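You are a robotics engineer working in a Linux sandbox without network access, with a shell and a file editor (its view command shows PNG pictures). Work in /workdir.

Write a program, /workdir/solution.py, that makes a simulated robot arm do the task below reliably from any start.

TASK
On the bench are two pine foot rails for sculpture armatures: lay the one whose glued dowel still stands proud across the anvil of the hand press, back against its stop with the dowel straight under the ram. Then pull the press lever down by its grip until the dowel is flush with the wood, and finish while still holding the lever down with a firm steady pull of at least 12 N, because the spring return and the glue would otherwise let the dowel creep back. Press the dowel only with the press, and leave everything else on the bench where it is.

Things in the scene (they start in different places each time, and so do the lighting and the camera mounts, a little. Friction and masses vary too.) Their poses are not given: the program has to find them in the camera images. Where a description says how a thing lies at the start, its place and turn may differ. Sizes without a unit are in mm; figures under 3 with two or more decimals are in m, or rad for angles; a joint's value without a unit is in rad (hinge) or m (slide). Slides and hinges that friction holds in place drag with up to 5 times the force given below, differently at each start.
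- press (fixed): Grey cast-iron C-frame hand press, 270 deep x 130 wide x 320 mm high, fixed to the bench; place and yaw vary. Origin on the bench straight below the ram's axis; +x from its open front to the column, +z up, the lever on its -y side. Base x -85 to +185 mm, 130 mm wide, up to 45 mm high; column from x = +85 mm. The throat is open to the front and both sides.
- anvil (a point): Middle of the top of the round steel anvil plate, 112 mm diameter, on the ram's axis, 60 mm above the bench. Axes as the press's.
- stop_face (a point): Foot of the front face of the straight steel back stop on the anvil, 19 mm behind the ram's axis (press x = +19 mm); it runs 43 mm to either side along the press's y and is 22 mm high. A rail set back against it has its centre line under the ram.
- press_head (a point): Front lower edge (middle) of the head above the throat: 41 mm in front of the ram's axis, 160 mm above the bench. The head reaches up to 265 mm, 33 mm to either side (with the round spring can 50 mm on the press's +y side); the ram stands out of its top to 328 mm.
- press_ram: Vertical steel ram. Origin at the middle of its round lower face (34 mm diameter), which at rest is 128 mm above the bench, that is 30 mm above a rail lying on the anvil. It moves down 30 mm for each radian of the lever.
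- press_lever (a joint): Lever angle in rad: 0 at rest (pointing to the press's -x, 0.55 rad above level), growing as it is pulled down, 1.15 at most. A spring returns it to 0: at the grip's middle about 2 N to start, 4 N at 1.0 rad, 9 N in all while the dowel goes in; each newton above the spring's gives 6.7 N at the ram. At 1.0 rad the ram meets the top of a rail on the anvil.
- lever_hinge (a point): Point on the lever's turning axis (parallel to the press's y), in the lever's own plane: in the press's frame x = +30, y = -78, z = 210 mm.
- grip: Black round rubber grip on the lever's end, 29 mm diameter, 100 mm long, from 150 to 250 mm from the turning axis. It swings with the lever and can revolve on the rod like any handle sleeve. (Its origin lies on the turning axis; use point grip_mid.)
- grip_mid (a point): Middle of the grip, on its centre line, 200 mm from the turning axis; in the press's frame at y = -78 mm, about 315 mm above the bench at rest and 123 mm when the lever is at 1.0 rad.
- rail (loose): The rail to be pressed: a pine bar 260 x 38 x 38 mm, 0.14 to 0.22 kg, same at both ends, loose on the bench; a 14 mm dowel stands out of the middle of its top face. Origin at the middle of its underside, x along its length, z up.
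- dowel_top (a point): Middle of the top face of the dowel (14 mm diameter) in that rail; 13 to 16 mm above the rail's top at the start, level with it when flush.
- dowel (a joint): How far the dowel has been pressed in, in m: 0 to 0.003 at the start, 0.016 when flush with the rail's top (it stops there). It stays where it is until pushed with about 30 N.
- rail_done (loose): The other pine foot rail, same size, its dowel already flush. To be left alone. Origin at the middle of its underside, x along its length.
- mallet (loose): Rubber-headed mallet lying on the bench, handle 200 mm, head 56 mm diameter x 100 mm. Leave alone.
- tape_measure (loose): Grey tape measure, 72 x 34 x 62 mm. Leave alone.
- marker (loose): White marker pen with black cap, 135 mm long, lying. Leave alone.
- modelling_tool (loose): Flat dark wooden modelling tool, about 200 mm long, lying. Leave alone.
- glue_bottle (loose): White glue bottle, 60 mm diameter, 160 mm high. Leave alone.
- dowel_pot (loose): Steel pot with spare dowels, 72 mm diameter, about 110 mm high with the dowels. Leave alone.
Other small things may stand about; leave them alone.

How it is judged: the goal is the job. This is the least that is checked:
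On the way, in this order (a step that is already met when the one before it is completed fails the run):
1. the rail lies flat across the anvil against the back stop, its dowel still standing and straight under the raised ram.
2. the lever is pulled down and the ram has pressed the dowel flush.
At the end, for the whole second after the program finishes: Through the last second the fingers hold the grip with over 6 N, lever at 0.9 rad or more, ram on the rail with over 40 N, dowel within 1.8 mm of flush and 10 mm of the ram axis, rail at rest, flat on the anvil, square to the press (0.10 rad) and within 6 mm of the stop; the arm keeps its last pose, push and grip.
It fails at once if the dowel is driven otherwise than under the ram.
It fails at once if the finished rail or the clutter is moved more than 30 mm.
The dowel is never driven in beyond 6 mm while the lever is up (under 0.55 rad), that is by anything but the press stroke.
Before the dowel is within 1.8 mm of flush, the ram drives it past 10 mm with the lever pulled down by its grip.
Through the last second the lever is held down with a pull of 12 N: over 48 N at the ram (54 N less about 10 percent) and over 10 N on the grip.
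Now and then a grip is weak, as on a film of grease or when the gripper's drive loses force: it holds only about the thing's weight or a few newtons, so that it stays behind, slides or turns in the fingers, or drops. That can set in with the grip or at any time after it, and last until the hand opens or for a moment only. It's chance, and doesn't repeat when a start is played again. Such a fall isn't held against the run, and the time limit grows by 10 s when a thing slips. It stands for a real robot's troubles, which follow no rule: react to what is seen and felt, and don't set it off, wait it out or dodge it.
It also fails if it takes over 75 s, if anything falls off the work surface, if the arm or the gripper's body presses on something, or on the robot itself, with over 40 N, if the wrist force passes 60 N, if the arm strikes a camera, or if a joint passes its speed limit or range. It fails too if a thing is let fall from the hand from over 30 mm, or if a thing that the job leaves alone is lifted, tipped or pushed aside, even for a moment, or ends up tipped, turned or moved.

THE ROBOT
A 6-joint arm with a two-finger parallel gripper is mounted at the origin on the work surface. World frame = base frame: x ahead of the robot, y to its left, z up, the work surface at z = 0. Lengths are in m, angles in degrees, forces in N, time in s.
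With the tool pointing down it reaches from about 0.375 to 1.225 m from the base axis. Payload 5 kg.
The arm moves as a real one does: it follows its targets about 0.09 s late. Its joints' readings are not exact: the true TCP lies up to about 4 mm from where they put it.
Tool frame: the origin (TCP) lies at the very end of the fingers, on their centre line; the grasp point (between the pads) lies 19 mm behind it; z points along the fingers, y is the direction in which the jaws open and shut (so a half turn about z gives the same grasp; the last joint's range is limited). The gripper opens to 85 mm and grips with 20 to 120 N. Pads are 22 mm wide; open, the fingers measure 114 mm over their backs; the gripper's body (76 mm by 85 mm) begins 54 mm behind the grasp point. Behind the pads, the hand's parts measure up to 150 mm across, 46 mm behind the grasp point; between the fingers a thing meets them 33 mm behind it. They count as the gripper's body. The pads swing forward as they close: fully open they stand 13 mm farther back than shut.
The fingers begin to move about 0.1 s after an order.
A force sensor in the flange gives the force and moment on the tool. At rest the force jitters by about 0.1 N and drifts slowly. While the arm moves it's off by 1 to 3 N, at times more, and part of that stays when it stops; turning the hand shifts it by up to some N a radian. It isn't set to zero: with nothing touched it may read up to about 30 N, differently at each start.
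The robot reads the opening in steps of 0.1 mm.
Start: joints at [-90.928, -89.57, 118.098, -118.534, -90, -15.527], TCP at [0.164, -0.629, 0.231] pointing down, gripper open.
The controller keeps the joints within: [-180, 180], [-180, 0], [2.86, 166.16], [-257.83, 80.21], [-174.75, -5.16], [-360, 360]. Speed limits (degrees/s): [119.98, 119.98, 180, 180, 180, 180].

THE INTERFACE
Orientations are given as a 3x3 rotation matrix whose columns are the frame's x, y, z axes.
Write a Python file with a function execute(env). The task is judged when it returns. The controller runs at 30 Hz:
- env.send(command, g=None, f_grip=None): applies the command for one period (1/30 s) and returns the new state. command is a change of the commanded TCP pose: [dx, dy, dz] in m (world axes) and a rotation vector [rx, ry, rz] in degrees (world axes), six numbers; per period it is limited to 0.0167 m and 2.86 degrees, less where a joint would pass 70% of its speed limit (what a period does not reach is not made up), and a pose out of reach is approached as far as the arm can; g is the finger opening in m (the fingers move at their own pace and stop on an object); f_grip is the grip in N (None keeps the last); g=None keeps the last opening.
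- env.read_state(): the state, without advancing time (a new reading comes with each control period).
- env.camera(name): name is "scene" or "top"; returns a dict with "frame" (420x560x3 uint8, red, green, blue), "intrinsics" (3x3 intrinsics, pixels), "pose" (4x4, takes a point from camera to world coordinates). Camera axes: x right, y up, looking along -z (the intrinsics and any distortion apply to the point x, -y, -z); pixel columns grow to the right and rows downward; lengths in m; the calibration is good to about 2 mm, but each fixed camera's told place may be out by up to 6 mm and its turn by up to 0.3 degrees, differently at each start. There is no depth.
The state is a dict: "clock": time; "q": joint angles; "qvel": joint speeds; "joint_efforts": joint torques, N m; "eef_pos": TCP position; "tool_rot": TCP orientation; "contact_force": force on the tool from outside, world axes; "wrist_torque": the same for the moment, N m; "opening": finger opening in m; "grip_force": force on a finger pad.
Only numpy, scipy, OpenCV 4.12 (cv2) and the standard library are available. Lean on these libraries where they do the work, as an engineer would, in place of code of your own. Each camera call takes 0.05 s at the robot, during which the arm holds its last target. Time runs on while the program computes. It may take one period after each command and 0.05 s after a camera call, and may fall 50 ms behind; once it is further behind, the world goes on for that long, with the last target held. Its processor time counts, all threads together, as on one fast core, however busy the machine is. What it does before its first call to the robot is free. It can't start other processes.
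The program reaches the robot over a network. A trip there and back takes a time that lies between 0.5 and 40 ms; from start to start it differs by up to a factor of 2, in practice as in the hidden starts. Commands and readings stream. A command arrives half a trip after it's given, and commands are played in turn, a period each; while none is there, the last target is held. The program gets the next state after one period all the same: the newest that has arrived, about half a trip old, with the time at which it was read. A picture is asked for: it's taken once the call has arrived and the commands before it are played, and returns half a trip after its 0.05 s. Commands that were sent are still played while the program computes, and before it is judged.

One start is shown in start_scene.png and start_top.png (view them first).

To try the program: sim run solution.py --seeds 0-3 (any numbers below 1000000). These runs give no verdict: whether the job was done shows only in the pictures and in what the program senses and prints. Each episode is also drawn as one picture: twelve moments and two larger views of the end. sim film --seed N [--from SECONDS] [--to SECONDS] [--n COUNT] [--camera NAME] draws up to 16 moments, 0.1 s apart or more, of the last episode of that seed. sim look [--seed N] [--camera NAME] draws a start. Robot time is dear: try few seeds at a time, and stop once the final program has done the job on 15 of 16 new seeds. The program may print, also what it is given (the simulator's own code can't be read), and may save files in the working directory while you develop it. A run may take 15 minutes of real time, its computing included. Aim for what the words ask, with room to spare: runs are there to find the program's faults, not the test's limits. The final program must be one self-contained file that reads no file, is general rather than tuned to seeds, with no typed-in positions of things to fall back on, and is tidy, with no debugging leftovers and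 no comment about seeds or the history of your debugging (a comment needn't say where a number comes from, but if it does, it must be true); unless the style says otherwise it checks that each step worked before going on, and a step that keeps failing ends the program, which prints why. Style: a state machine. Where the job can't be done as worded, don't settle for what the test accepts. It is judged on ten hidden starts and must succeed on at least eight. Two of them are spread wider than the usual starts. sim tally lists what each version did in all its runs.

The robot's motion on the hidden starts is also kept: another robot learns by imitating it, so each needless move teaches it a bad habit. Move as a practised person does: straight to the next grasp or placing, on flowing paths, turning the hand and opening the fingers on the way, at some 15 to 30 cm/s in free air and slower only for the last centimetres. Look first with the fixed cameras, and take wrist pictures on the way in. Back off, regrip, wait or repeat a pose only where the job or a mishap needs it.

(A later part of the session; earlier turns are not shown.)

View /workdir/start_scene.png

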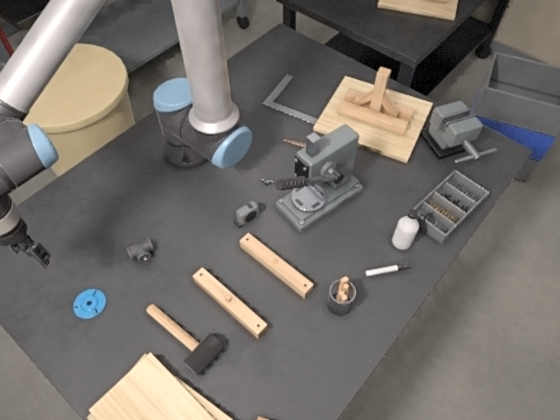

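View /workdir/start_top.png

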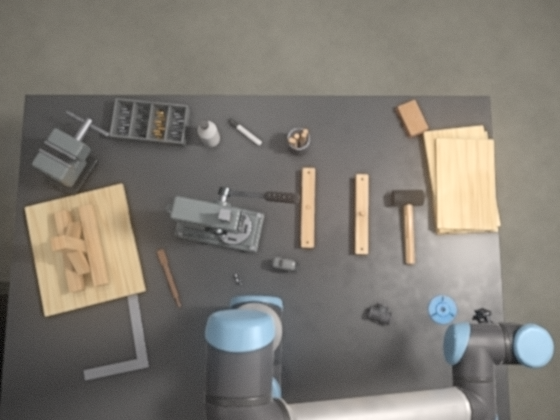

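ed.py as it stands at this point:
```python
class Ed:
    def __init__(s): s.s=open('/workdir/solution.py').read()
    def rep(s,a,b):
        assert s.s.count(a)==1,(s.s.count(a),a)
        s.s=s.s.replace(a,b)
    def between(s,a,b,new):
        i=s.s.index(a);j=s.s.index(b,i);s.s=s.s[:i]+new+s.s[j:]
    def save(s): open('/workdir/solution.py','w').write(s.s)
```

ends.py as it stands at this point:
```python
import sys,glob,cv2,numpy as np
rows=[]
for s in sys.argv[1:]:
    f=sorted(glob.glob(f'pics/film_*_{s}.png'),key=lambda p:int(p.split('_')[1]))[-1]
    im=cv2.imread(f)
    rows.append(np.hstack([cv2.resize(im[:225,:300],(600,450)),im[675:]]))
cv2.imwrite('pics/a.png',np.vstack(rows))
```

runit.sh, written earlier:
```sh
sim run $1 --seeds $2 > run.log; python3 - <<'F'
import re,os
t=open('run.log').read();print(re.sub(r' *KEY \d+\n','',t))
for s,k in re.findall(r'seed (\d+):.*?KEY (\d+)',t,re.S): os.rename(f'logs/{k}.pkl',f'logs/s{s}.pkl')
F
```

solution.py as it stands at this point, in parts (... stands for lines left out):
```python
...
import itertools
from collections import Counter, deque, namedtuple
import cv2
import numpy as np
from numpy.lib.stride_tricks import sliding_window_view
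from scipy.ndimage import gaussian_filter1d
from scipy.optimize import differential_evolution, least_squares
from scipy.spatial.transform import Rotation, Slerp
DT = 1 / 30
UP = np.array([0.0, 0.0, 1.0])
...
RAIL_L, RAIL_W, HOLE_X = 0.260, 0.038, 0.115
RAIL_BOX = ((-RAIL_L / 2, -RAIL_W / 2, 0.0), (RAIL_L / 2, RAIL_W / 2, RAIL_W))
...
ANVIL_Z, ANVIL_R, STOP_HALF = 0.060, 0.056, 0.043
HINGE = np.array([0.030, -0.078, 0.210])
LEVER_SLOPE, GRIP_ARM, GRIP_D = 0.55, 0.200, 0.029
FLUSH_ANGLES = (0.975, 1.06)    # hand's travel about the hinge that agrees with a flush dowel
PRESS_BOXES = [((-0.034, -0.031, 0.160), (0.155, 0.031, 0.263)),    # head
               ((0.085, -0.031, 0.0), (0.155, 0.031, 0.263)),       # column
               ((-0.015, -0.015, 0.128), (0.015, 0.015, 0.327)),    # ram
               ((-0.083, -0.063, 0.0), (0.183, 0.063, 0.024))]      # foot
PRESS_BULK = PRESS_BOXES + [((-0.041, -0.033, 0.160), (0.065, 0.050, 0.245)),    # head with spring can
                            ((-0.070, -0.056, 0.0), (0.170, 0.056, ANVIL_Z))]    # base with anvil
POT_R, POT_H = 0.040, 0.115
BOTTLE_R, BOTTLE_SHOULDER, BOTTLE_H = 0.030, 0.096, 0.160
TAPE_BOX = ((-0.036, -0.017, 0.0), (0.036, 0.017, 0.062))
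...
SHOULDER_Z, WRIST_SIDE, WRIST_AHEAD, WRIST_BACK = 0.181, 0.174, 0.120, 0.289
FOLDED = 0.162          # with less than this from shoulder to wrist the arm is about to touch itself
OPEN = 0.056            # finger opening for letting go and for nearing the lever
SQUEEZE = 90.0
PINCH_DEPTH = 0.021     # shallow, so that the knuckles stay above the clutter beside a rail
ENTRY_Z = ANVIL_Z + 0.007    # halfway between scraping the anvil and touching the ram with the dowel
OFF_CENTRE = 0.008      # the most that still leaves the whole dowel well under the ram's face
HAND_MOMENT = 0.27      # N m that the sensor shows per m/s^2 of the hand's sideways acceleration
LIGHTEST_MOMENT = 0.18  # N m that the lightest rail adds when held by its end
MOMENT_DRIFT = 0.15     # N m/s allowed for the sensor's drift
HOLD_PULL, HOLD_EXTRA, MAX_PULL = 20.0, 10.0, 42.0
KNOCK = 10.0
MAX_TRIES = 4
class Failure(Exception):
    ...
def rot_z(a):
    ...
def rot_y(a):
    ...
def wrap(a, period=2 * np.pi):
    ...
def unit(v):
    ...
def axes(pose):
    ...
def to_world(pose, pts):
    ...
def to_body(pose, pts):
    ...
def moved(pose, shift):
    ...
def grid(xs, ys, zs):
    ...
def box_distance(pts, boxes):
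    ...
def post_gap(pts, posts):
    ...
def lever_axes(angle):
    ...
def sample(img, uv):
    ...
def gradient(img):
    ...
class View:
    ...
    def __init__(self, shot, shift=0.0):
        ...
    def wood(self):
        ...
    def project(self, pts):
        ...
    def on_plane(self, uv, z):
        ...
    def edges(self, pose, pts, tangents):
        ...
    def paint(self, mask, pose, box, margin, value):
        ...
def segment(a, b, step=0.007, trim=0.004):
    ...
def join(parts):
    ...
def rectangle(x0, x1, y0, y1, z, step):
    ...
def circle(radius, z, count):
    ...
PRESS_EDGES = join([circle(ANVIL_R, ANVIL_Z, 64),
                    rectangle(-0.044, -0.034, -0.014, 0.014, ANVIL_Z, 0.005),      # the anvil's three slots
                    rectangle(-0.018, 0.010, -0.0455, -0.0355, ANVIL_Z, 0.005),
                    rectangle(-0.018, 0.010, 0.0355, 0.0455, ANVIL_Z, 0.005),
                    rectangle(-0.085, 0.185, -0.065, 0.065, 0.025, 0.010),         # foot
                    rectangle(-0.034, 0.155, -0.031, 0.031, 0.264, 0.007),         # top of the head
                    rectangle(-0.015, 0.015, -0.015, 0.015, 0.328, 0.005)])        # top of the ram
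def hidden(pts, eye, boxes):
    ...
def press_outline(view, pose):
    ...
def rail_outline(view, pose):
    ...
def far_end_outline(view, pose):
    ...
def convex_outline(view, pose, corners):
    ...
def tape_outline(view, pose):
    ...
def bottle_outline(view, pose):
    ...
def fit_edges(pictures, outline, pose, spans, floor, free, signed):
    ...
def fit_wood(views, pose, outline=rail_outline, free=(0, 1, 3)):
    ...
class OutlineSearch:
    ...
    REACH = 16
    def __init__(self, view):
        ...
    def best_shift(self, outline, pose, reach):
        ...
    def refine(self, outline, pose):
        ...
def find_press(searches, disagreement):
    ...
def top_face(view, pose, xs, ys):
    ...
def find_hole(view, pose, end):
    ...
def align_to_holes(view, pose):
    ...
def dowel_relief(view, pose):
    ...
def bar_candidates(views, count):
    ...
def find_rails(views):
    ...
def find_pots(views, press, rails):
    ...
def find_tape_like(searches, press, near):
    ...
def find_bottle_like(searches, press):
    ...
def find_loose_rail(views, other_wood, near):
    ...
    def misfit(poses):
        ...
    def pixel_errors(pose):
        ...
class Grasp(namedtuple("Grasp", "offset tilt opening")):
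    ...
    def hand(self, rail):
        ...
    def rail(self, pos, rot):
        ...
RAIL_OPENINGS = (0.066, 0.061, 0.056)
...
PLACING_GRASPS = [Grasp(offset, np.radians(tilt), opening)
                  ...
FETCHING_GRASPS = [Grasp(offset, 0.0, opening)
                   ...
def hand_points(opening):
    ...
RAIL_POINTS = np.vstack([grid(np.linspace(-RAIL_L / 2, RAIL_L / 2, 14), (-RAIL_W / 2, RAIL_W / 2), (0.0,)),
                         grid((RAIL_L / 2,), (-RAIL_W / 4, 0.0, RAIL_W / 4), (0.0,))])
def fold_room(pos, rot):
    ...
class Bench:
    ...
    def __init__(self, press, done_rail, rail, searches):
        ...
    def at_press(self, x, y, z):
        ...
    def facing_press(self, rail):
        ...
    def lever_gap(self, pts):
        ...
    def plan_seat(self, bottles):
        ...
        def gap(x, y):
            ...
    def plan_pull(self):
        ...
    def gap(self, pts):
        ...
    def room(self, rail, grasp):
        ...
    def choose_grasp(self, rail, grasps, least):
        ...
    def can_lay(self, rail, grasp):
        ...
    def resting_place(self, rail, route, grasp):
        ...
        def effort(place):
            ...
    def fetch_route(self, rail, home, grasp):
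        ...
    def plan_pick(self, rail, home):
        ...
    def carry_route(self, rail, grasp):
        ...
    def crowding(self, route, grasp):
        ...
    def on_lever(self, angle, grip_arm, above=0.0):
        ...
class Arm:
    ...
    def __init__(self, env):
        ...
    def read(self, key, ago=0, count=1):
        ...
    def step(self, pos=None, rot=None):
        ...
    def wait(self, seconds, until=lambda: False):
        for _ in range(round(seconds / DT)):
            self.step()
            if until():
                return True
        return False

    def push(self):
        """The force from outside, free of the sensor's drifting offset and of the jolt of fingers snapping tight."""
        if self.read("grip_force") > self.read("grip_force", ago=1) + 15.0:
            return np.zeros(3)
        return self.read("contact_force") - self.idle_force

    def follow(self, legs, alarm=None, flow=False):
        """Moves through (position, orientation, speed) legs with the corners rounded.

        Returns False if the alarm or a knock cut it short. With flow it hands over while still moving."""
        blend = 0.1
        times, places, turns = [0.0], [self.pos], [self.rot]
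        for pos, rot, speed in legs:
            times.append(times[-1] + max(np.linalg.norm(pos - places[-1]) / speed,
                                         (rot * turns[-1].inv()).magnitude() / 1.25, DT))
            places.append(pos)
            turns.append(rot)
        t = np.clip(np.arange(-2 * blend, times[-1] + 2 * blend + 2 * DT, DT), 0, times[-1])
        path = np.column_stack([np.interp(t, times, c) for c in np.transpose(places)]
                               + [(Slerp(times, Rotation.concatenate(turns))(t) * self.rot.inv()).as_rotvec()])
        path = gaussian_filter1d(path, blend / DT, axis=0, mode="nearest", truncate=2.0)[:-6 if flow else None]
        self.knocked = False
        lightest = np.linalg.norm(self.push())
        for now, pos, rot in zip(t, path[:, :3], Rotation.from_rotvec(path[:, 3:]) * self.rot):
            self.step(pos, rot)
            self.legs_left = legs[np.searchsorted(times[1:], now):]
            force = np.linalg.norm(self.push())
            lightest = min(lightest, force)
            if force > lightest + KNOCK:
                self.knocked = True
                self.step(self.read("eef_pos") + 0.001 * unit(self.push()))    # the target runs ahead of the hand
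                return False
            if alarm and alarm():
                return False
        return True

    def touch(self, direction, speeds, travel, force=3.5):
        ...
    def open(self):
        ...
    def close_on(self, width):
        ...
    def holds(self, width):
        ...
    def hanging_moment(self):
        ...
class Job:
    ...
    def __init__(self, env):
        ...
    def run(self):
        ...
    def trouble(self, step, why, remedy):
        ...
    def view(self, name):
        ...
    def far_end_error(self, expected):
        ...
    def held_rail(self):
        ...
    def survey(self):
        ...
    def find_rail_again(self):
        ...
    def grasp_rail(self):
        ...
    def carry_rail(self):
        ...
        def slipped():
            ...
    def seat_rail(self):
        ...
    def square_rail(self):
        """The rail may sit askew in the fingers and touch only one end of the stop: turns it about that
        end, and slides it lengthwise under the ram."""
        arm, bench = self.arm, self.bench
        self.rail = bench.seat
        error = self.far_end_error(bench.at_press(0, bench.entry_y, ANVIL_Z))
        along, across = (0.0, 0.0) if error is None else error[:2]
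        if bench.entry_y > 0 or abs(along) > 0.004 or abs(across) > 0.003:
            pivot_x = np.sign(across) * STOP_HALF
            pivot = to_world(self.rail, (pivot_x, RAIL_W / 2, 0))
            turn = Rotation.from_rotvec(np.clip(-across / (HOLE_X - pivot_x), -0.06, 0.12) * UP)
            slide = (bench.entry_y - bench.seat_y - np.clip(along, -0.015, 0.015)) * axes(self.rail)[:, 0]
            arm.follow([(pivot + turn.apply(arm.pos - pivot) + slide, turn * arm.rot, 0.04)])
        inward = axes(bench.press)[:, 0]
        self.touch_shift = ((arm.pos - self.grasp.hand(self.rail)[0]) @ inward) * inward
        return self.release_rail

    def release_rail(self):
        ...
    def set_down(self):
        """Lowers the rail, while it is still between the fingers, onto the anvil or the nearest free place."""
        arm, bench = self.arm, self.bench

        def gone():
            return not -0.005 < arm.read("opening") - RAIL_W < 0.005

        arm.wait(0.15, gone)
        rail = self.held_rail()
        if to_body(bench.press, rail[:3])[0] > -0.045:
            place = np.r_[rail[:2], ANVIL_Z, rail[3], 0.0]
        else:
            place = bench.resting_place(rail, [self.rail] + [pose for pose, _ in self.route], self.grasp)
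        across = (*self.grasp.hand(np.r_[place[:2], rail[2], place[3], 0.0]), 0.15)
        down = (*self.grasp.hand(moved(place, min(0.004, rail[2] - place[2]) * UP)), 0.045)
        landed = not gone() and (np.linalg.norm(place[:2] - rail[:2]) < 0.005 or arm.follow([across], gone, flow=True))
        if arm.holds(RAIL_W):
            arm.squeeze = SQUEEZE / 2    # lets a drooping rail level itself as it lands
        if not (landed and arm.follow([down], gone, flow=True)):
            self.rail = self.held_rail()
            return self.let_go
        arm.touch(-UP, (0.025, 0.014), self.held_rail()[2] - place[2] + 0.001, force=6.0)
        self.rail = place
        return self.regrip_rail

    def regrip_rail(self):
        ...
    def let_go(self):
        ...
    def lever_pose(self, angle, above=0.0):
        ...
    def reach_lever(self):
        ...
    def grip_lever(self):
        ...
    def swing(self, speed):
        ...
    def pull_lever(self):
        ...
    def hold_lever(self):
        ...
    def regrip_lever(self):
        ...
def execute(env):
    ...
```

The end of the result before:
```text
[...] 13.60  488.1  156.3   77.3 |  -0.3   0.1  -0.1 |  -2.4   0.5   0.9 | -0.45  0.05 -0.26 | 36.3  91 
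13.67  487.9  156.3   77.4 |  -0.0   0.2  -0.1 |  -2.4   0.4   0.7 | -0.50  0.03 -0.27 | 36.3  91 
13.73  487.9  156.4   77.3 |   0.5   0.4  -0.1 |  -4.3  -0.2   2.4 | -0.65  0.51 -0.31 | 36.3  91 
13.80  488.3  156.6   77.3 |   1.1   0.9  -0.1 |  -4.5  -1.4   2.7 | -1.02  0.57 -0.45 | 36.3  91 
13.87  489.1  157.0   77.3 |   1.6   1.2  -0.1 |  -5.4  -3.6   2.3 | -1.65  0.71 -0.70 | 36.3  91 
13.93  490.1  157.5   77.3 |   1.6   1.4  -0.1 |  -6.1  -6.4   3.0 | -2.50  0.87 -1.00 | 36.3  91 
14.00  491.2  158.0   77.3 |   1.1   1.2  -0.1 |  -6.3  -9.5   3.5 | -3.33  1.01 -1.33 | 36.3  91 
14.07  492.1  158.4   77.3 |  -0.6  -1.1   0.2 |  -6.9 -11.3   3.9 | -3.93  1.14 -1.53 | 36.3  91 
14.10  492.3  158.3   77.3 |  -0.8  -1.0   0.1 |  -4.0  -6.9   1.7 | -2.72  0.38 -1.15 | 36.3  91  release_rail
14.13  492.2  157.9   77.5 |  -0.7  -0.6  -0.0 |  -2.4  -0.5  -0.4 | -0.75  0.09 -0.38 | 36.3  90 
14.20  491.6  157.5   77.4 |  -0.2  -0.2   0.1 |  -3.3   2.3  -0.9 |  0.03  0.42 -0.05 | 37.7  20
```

```bash
cd /workdir && python3 - <<'E'
from ed import Ed
e=Ed()
e.between('''        """The rail may sit askew in the fingers''','''        arm, bench = self.arm, self.bench
        self.rail = bench.seat''','''        """Slides the rail lengthwise under the ram. If it sits askew in the fingers and touches only one
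        end of the stop, turns it about that end."""
''')
e.between("        if bench.entry_y > 0 or abs(along)","        inward = axes(bench.press)",'''        if bench.entry_y > 0 or abs(along) > 0.004:
            slide = bench.entry_y - bench.seat_y - np.clip(along, -0.015, 0.015)
            arm.follow([(arm.pos + slide * axes(self.rail)[:, 0], arm.rot, 0.04)])
        if abs(across) > 0.003:
            pivot_x = np.sign(across) * STOP_HALF
            pivot = to_world(self.rail, (pivot_x, RAIL_W / 2, 0))
            turn = Rotation.from_rotvec(np.clip(-across / (HOLE_X - pivot_x), -0.06, 0.12) * UP)
            arm.follow([(pivot + turn.apply(arm.pos - pivot), turn * arm.rot, 0.04)])
''')
e.save()
E
awk 'length>120' solution.py; diff v18.py solution.py; python3 - <<'E'
import ast,re,collections
s=open('/workdir/solution.py').read();t=ast.parse(s)
import builtins
defs=set(dir(builtins))
for n in ast.walk(t):
    if isinstance(n,(ast.FunctionDef,ast.ClassDef)):defs.add(n.name)
    if isinstance(n,ast.Name) and isinstance(n.ctx,ast.Store):defs.add(n.id)
    if isinstance(n,ast.arg):defs.add(n.arg)
    if isinstance(n,ast.alias):defs.add(n.asname or n.name)
    if isinstance(n,ast.ExceptHandler):defs.add(n.name)
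print('undefined',{n.id for n in ast.walk(t) if isinstance(n,ast.Name)}-defs)
E
```

```bash
cd /workdir && sim run solution.py --seeds 500-503 | grep -v drawn; python3 ends.py 500 501 502 503; sim tally | tail -1
```

View /workdir/pics/a.png

```text
33a34
> BOTTLE_R, BOTTLE_SHOULDER, BOTTLE_H = 0.030, 0.096, 0.160
42a44
> OFF_CENTRE = 0.008      # the most that still leaves the whole dowel well under the ram's face
101a104,110
> def post_gap(pts, posts):
>     """Least distance from the points to upright round things, each (x, y, radius, height)."""
>     posts = np.reshape(posts, (-1, 4))
>     sideways = np.linalg.norm(pts[:, None, :2] - posts[:, :2], axis=-1) - posts[:, 2]
>     return np.maximum(sideways, pts[:, None, 2] - posts[:, 3]).min(initial=1.0)
> 
> 
234a244,248
> def convex_outline(view, pose, corners):
>     hull = cv2.convexHull(view.project(to_world(pose, corners)).astype(np.float32), returnPoints=False)[:, 0]
>     return join([segment(a, b, 0.004, 0.002) for a, b in zip(corners[hull], corners[np.roll(hull, -1)])])
> 
> 
239,241c253,258
<     corners = (grid((r - x, x - r), (-y, y), (r, z - r))[:, None] + rim).reshape(-1, 3)
<     hull = cv2.convexHull(view.project(to_world(pose, corners)).astype(np.float32), returnPoints=False)[:, 0]
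<     return join([segment(a, b, 0.004, 0.002) for a, b in zip(corners[hull], corners[np.roll(hull, -1)])])
---
>     return convex_outline(view, pose, (grid((r - x, x - r), (-y, y), (r, z - r))[:, None] + rim).reshape(-1, 3))
> 
> 
> def bottle_outline(view, pose):
>     """Silhouette of the glue bottle up to its shoulder."""
>     return convex_outline(view, pose, np.vstack([circle(BOTTLE_R, z, 24)[0] for z in (0.002, BOTTLE_SHOULDER)]))
467a485,498
> def find_bottle_like(searches, press):
>     """Places of things shaped like the glue bottle on the press's lever side, where the rail's far end passes."""
>     options = []
>     for spot in to_world(press, grid(np.arange(-0.14, 0.07, 0.04), (-0.13, -0.17, -0.20), (0,))):
>         score, pose = searches[1].best_shift(bottle_outline, np.r_[spot, 0, 0], 10)
>         options.append((score + searches[0].best_shift(bottle_outline, pose, 1)[0], pose))
>     pictures = [(search.view, search.grad) for search in searches]
>     found = []
>     for score, pose in sorted(options, key=lambda option: -option[0]):
>         if score > 0.39 and all(np.linalg.norm(pose[:3] - other) > 0.06 for other in found):
>             found.append(fit_edges(pictures, bottle_outline, pose, (2, 1.5, 1.5), 0.015, (0, 1), signed=False)[0][:3])
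>     return found
> 
> 
542c573,574
< RAIL_POINTS = grid(np.linspace(-RAIL_L / 2, RAIL_L / 2, 14), (-RAIL_W / 2, RAIL_W / 2), (0.0,))
---
> RAIL_POINTS = np.vstack([grid(np.linspace(-RAIL_L / 2, RAIL_L / 2, 14), (-RAIL_W / 2, RAIL_W / 2), (0.0,)),
>                          grid((RAIL_L / 2,), (-RAIL_W / 4, 0.0, RAIL_W / 4), (0.0,))])
561c593,597
<         self.pots = find_pots(views, press, (done_rail, rail))
---
>         bottles = [(x, y, BOTTLE_R, BOTTLE_H) for x, y, _ in find_bottle_like(searches, press)]
>         self.posts = bottles + [(x, y, POT_R, POT_H) for x, y, _ in find_pots(views, press, (done_rail, rail))]
>         self.seat_y, self.entry_y = self.plan_seat(bottles)
>         self.seat = self.at_press(0, self.seat_y, ANVIL_Z)
>         self.grip_arm = self.plan_pull()
590,592c626,641
<     def pot_gap(self, pts):
<         sideways = np.linalg.norm(pts[:, None, :2] - self.pots[:, :2], axis=-1) - POT_R
<         return np.maximum(sideways, pts[:, None, 2] - POT_H).min(initial=1.0)
---
>     def plan_seat(self, bottles):
>         """How far along the stop the rail is to lie, and to come in, to keep its far end off the bottle."""
>         def gap(x, y):
>             return post_gap(to_world(self.at_press(x, y, ANVIL_Z), RAIL_POINTS), bottles)
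> 
>         if gap(0, OFF_CENTRE) < 0:
>             raise Failure("the glue bottle, which is not to be moved, stands where the rail's end must lie")
>         shifts = np.arange(0, 0.05, 0.001)
>         seat = next(y for y in shifts if gap(0, y) > 0.005 or y > OFF_CENTRE - 1e-6)
>         return seat, next((y for y in shifts if min(gap(x, y) for x in (-0.04, -0.02, 0)) > 0.010), shifts[-1])
> 
>     def plan_pull(self):
>         """How far from the hinge to hold the grip: at its middle, unless the fingers would come down by the pot."""
>         pos, rot = self.on_lever(1.0, GRIP_ARM)
>         roomy = post_gap(pos + rot.apply(hand_points(GRIP_D)), self.posts) > 0.015
>         return GRIP_ARM if roomy else GRIP_ARM - 0.025
595c644
<         return min(self.lever_gap(pts), self.pot_gap(pts),
---
>         return min(self.lever_gap(pts), post_gap(pts, self.posts),
602c651
<                    fold_room(pos, rot), fold_room(*grasp.hand(self.at_press(0, 0, ANVIL_Z))))
---
>                    fold_room(pos, rot), fold_room(*grasp.hand(self.seat)))
658c707
<         throat = (self.at_press(-0.014, 0, ENTRY_Z), 0.05)
---
>         throat = (self.at_press(-0.014, self.entry_y, ENTRY_Z), 0.05)
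668,669c717,718
<             route += [(self.at_press(-0.11, late, height), 0.25),
<                       (self.at_press(-0.04, late / 2, ENTRY_Z), 0.14), throat]
---
>             route += [(self.at_press(-0.11, self.entry_y + late, height), 0.25),
>                       (self.at_press(-0.04, self.entry_y + late / 2, ENTRY_Z), 0.14), throat]
678c727
<         """Penalty for the closest pass of the rail by the pot, the hand by the lever, the wrist by the base."""
---
>         """Penalty for the closest pass of the rail by a post, the hand by the lever, the wrist by the base."""
683c732
<         short = (0.025 - self.pot_gap(pts[:, :len(RAIL_POINTS)].reshape(-1, 3)),
---
>         short = (0.025 - post_gap(pts[:, :len(RAIL_POINTS)].reshape(-1, 3), self.posts),
688c737
<     def on_lever(self, angle, above=0.0):
---
>     def on_lever(self, angle, grip_arm, above=0.0):
693c742
<         return (to_world(self.press, HINGE + GRIP_ARM * along + (above - 0.017) * normal),
---
>         return (to_world(self.press, HINGE + grip_arm * along + (above - 0.017) * normal),
939c988
<             self.rail = self.bench.at_press(0, 0, ANVIL_Z)
---
>             self.rail = self.bench.at_press(0, self.bench.entry_y, ANVIL_Z)
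944,950c993,1003
<         """The rail may sit askew in the fingers and touch only one end of the stop: turns it about that
<         end, and slides it lengthwise under the ram."""
<         arm = self.arm
<         self.rail = self.bench.at_press(0, 0, ANVIL_Z)
<         error = self.far_end_error(self.rail)
<         if error is not None and (abs(error[0]) > 0.004 or abs(error[1]) > 0.003):
<             pivot_x = np.sign(error[1]) * STOP_HALF
---
>         """Slides the rail lengthwise under the ram. If it sits askew in the fingers and touches only one
>         end of the stop, turns it about that end."""
>         arm, bench = self.arm, self.bench
>         self.rail = bench.seat
>         error = self.far_end_error(bench.at_press(0, bench.entry_y, ANVIL_Z))
>         along, across = (0.0, 0.0) if error is None else error[:2]
>         if bench.entry_y > 0 or abs(along) > 0.004:
>             slide = bench.entry_y - bench.seat_y - np.clip(along, -0.015, 0.015)
>             arm.follow([(arm.pos + slide * axes(self.rail)[:, 0], arm.rot, 0.04)])
>         if abs(across) > 0.003:
>             pivot_x = np.sign(across) * STOP_HALF
952,955c1005,1007
<             turn = Rotation.from_rotvec(np.clip(-error[1] / (HOLE_X - pivot_x), -0.06, 0.12) * UP)
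<             slide = -np.clip(error[0], -0.015, 0.015) * axes(self.rail)[:, 0]
<             arm.follow([(pivot + turn.apply(arm.pos - pivot) + slide, turn * arm.rot, 0.04)])
<         inward = axes(self.bench.press)[:, 0]
---
>             turn = Rotation.from_rotvec(np.clip(-across / (HOLE_X - pivot_x), -0.06, 0.12) * UP)
>             arm.follow([(pivot + turn.apply(arm.pos - pivot), turn * arm.rot, 0.04)])
>         inward = axes(bench.press)[:, 0]
962c1014,1015
<         if error is None or abs(error[0]) > 0.0065 or abs(error[1]) > 0.0065:
---
>         aside = self.bench.seat_y
>         if error is None or abs(error[0] - aside) > max(0.0065, aside + 0.0015) or abs(error[1]) > 0.0065:
1013c1066
<         pos, rot = self.bench.on_lever(angle, above)
---
>         pos, rot = self.bench.on_lever(angle, self.bench.grip_arm, above)
1063c1116
<                 self.lever_angle - (arm.read("eef_pos") - arm.pos) @ normal / GRIP_ARM)
---
>                 self.lever_angle - (arm.read("eef_pos") - arm.pos) @ normal / self.bench.grip_arm)
undefined set()
```

```text
seed 500: ran (11.57 s, 0.49 s of it while the program computed)
  peaks (forces smoothed over 0.04 s; joint_speed as a share of its limit): {'wrist_N': 24.59, 'joint_speed': 0.31}
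  printed:
    carrying the rail: it touched something; trying again
    carrying the rail: it touched something; trying again
    carrying the rail: it touched something; trying again
    Stopped: carrying the rail failed 4 times, the last time because it touched something
seed 501: ran (17.54 s, 0.55 s of it while the program computed)
  peaks (forces smoothed over 0.04 s; joint_speed as a share of its limit): {'wrist_N': 22.79, 'joint_speed': 0.47}
  printed:
    Dowel flush: lever held at 1.00 rad with 19 N
seed 502: ran (25.9 s, 0.47 s of it while the program computed)
  peaks (forces smoothed over 0.04 s; joint_speed as a share of its limit): {'wrist_N': 31.33, 'joint_speed': 0.46}
  printed:
    carrying the rail: it shifted in the fingers; trying again
    carrying the rail: it shifted in the fingers; trying again
    Dowel flush: lever held at 1.01 rad with 19 N
seed 503: ran (17.31 s, 0.47 s of it while the program computed)
  peaks (forces smoothed over 0.04 s; joint_speed as a share of its limit): {'wrist_N': 20.47, 'joint_speed': 0.45}
  printed:
    Dowel flush: lever held at 1.00 rad with 19 N
4 run
version 21, solution.py as it stands: 4 runs, on seeds 500-503; peak wrist force 31 N, highest fall 0 mm, largest shift of a thing to be left alone 0 mm
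```

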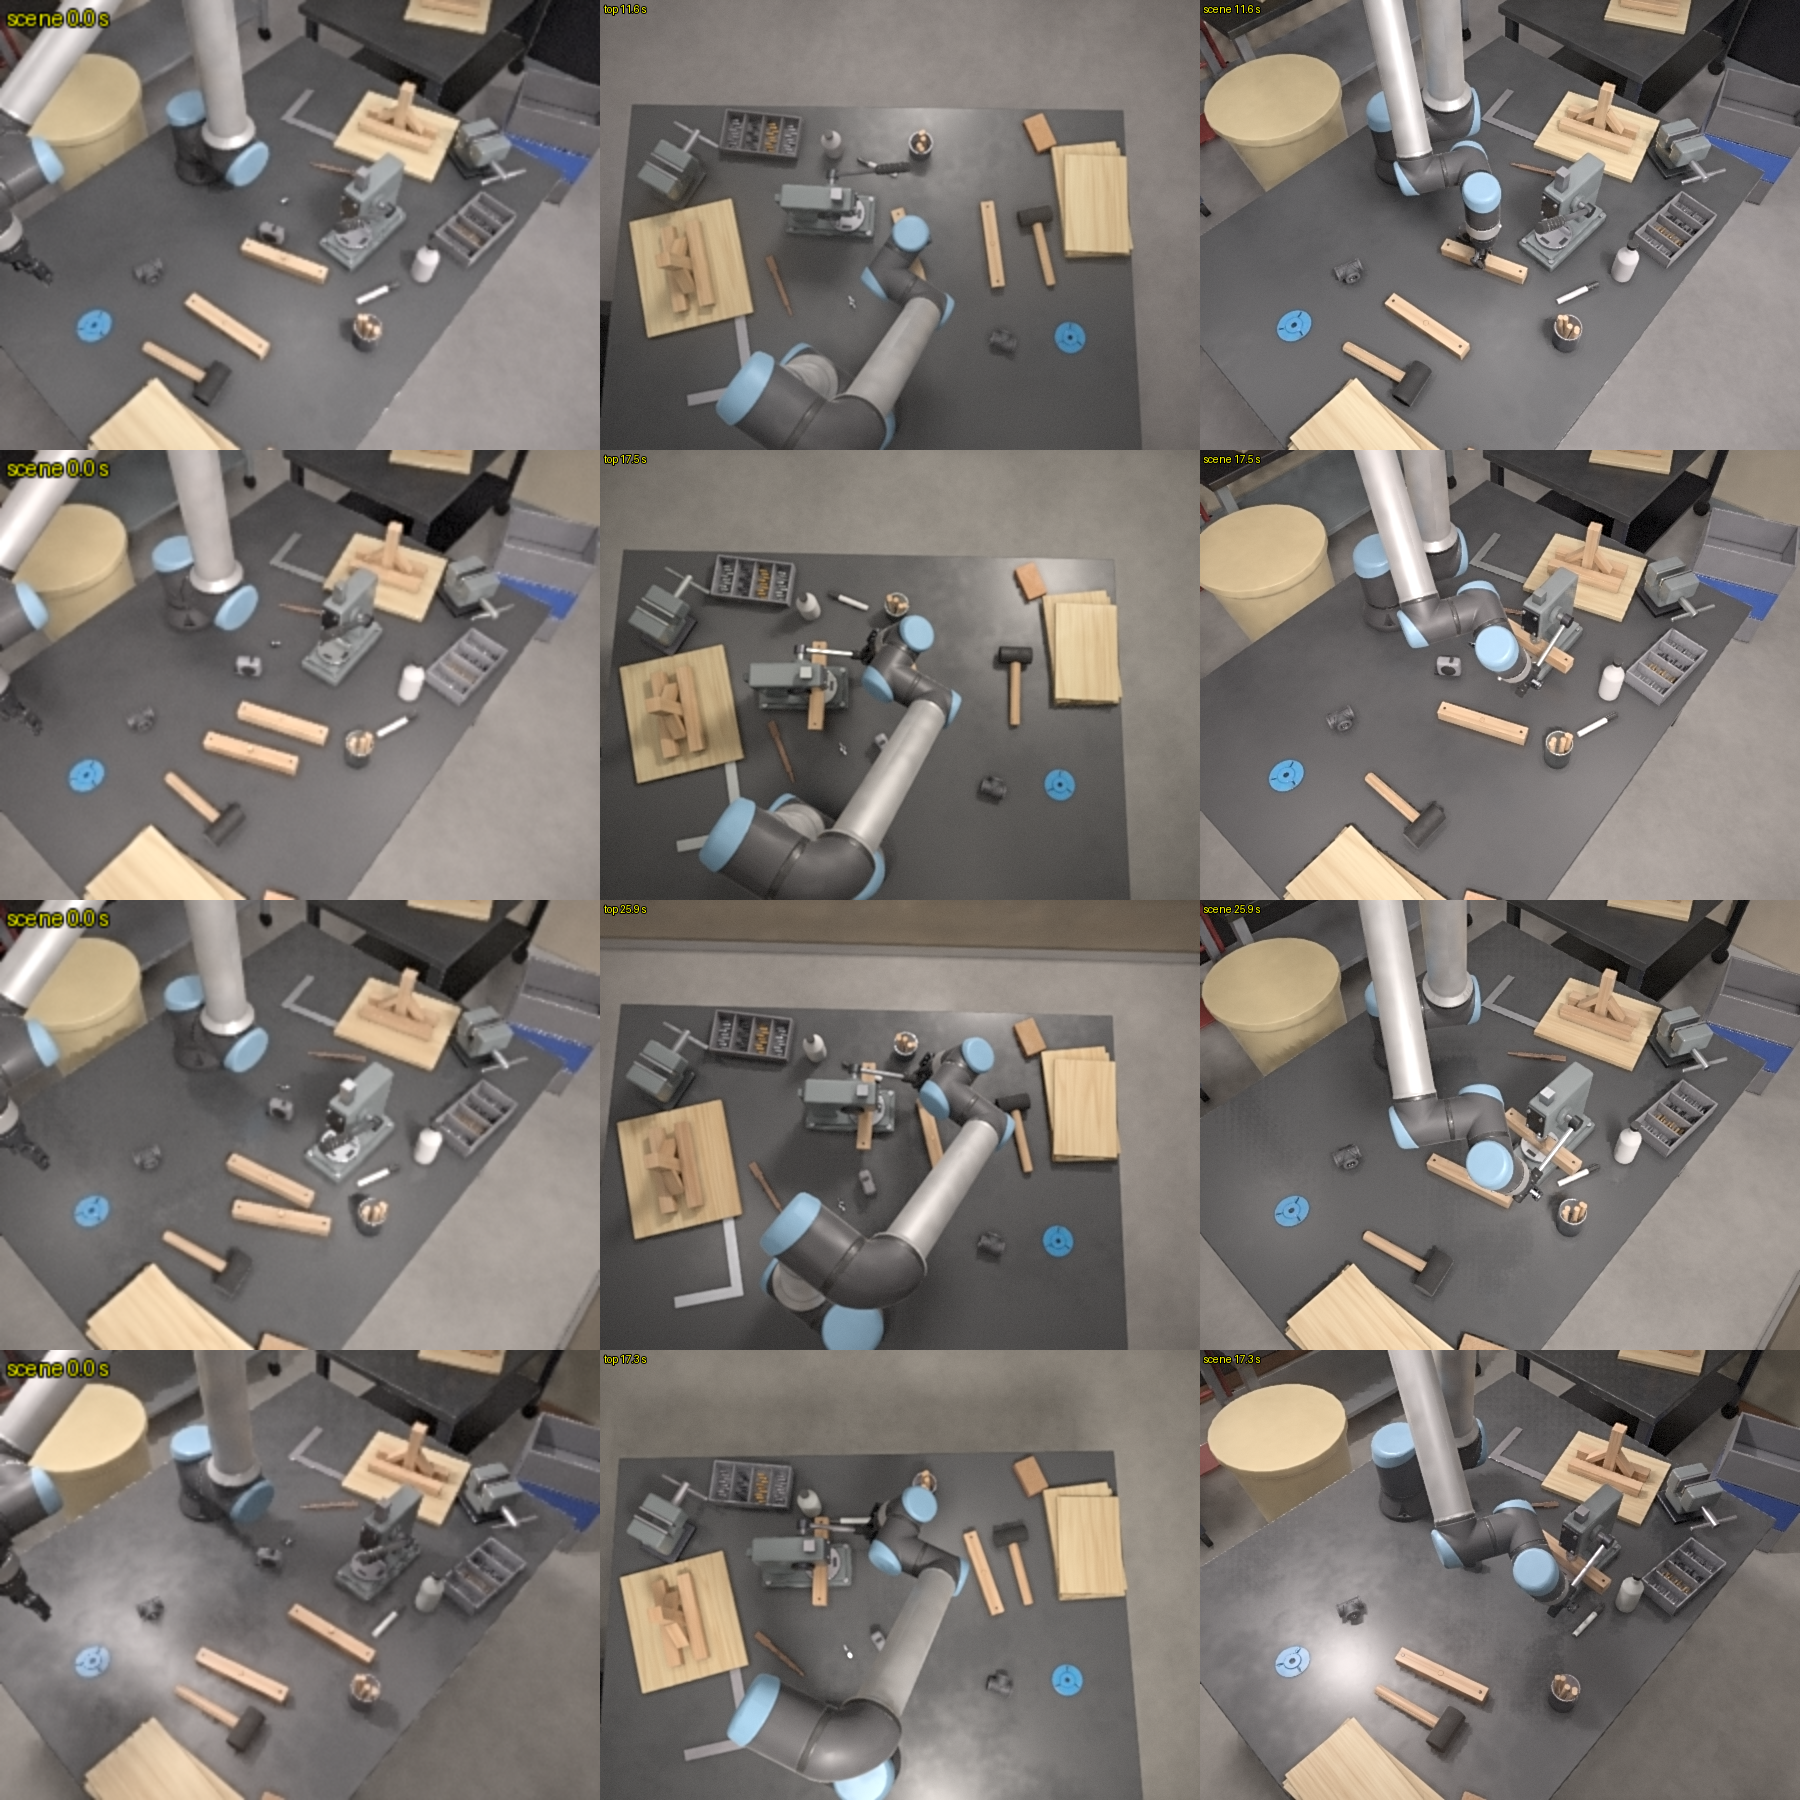

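```bash
cd /workdir && python3 - <<'E'
import pickle
log,shots,marks,*_=pickle.load(open('logs/s198.pkl','rb'))
print([(round(log[min(i,len(log)-1)][3]['clock'],1),m) for i,m in marks][:4])
i=[i for i,m in marks if m=='carry_rail'][0]
f0=log[i-15][3]['contact_force']
for l in log[i-3:i+8]: print((l[3]['contact_force']-f0).round(1),round(l[3]['grip_force']))
E
sim film --seed 502 --from 3.6 --to 15.6 --n 16
```

```text
[(0.6, 'survey'), (0.6, 'grasp_rail'), (4.7, 'carry_rail'), (6.7, 'regrip_rail')]
[ 0.1 -1.6  2.2] 2
[ 0.  -3.3  1.5] 0
[-8.4  2.  35.2] 80
[-2.   0.1 10.2] 89
[-1.6  0.1 11.1] 89
[-0.8 -0.1  9.4] 89
[ 1.4 -0.5  3.1] 89
[ 0.2  0.1 -1.9] 90
[-0.1  0.3 -2.8] 90
[ 0.1  0.5 -3.4] 90
[-0.4  0.6 -3.8] 90
picture: /workdir/pics/part_3_502.png
```

View /workdir/pics/part_3_502.png

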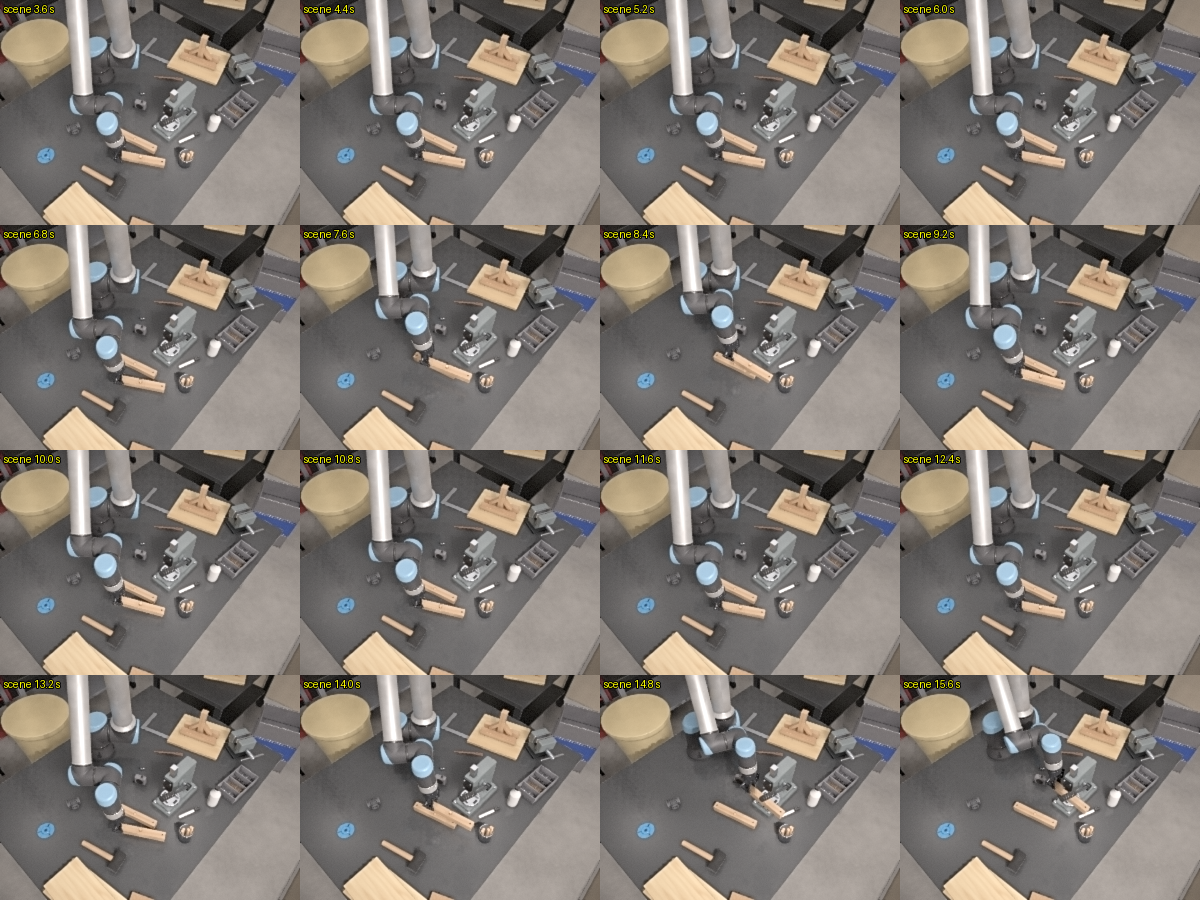

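```bash
cd /workdir && python3 - <<'E'
from ed import Ed
e=Ed()
e.between("    def push(self):","    def follow(",'''    def jolted(self):
        """Whether the fingers have just snapped tight, which shakes the force sensor for one reading."""
        return self.read("grip_force") > self.read("grip_force", ago=1) + 15.0

    def push(self):
        """The force from outside, free of the sensor's drifting offset."""
        return np.zeros(3) if self.jolted() else self.read("contact_force") - self.idle_force

''')
e.rep("        lightest = np.linalg.norm(self.push())\n","        lightest = np.inf\n")
e.rep("            lightest = min(lightest, force)\n","            if not self.jolted():\n                lightest = min(lightest, force)\n")
e.save()
E
cat solution.py logwrap.py > dev.py; bash runit.sh dev.py 500 | grep -v drawn; sim tally | tail -2
```

```text
seed 500: ran (22.27 s, 0.53 s of it while the program computed)
  peaks (forces smoothed over 0.04 s; joint_speed as a share of its limit): {'wrist_N': 24.44, 'joint_speed': 0.46}
  printed:
    far end [0.  0.6]
    far end [-0.4  0.3]
    far end [-1.4 -0.9]
    Dowel flush: lever held at 1.01 rad with 19 N
    survey 0.0, grasp_rail 0.0, carry_rail 4.7, regrip_rail 6.7, grasp_rail 6.9, carry_rail 9.5, seat_rail 12.1, square_rail 13.4, release_rail 13.4, reach_lever 13.7, grip_lever 16.7, pull_lever 17.6, hold_lever 20.0
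    grasp [0.1   0.14  0.066] route z [0.085] shift [1.  3.1 0.2] drag 10.2
1 run

version 22, dev.py: 1 runs, on seeds 500; peak wrist force 24 N, highest fall 0 mm, largest shift of a thing to be left alone 0 mm
The program as it stands hasn't run.
```

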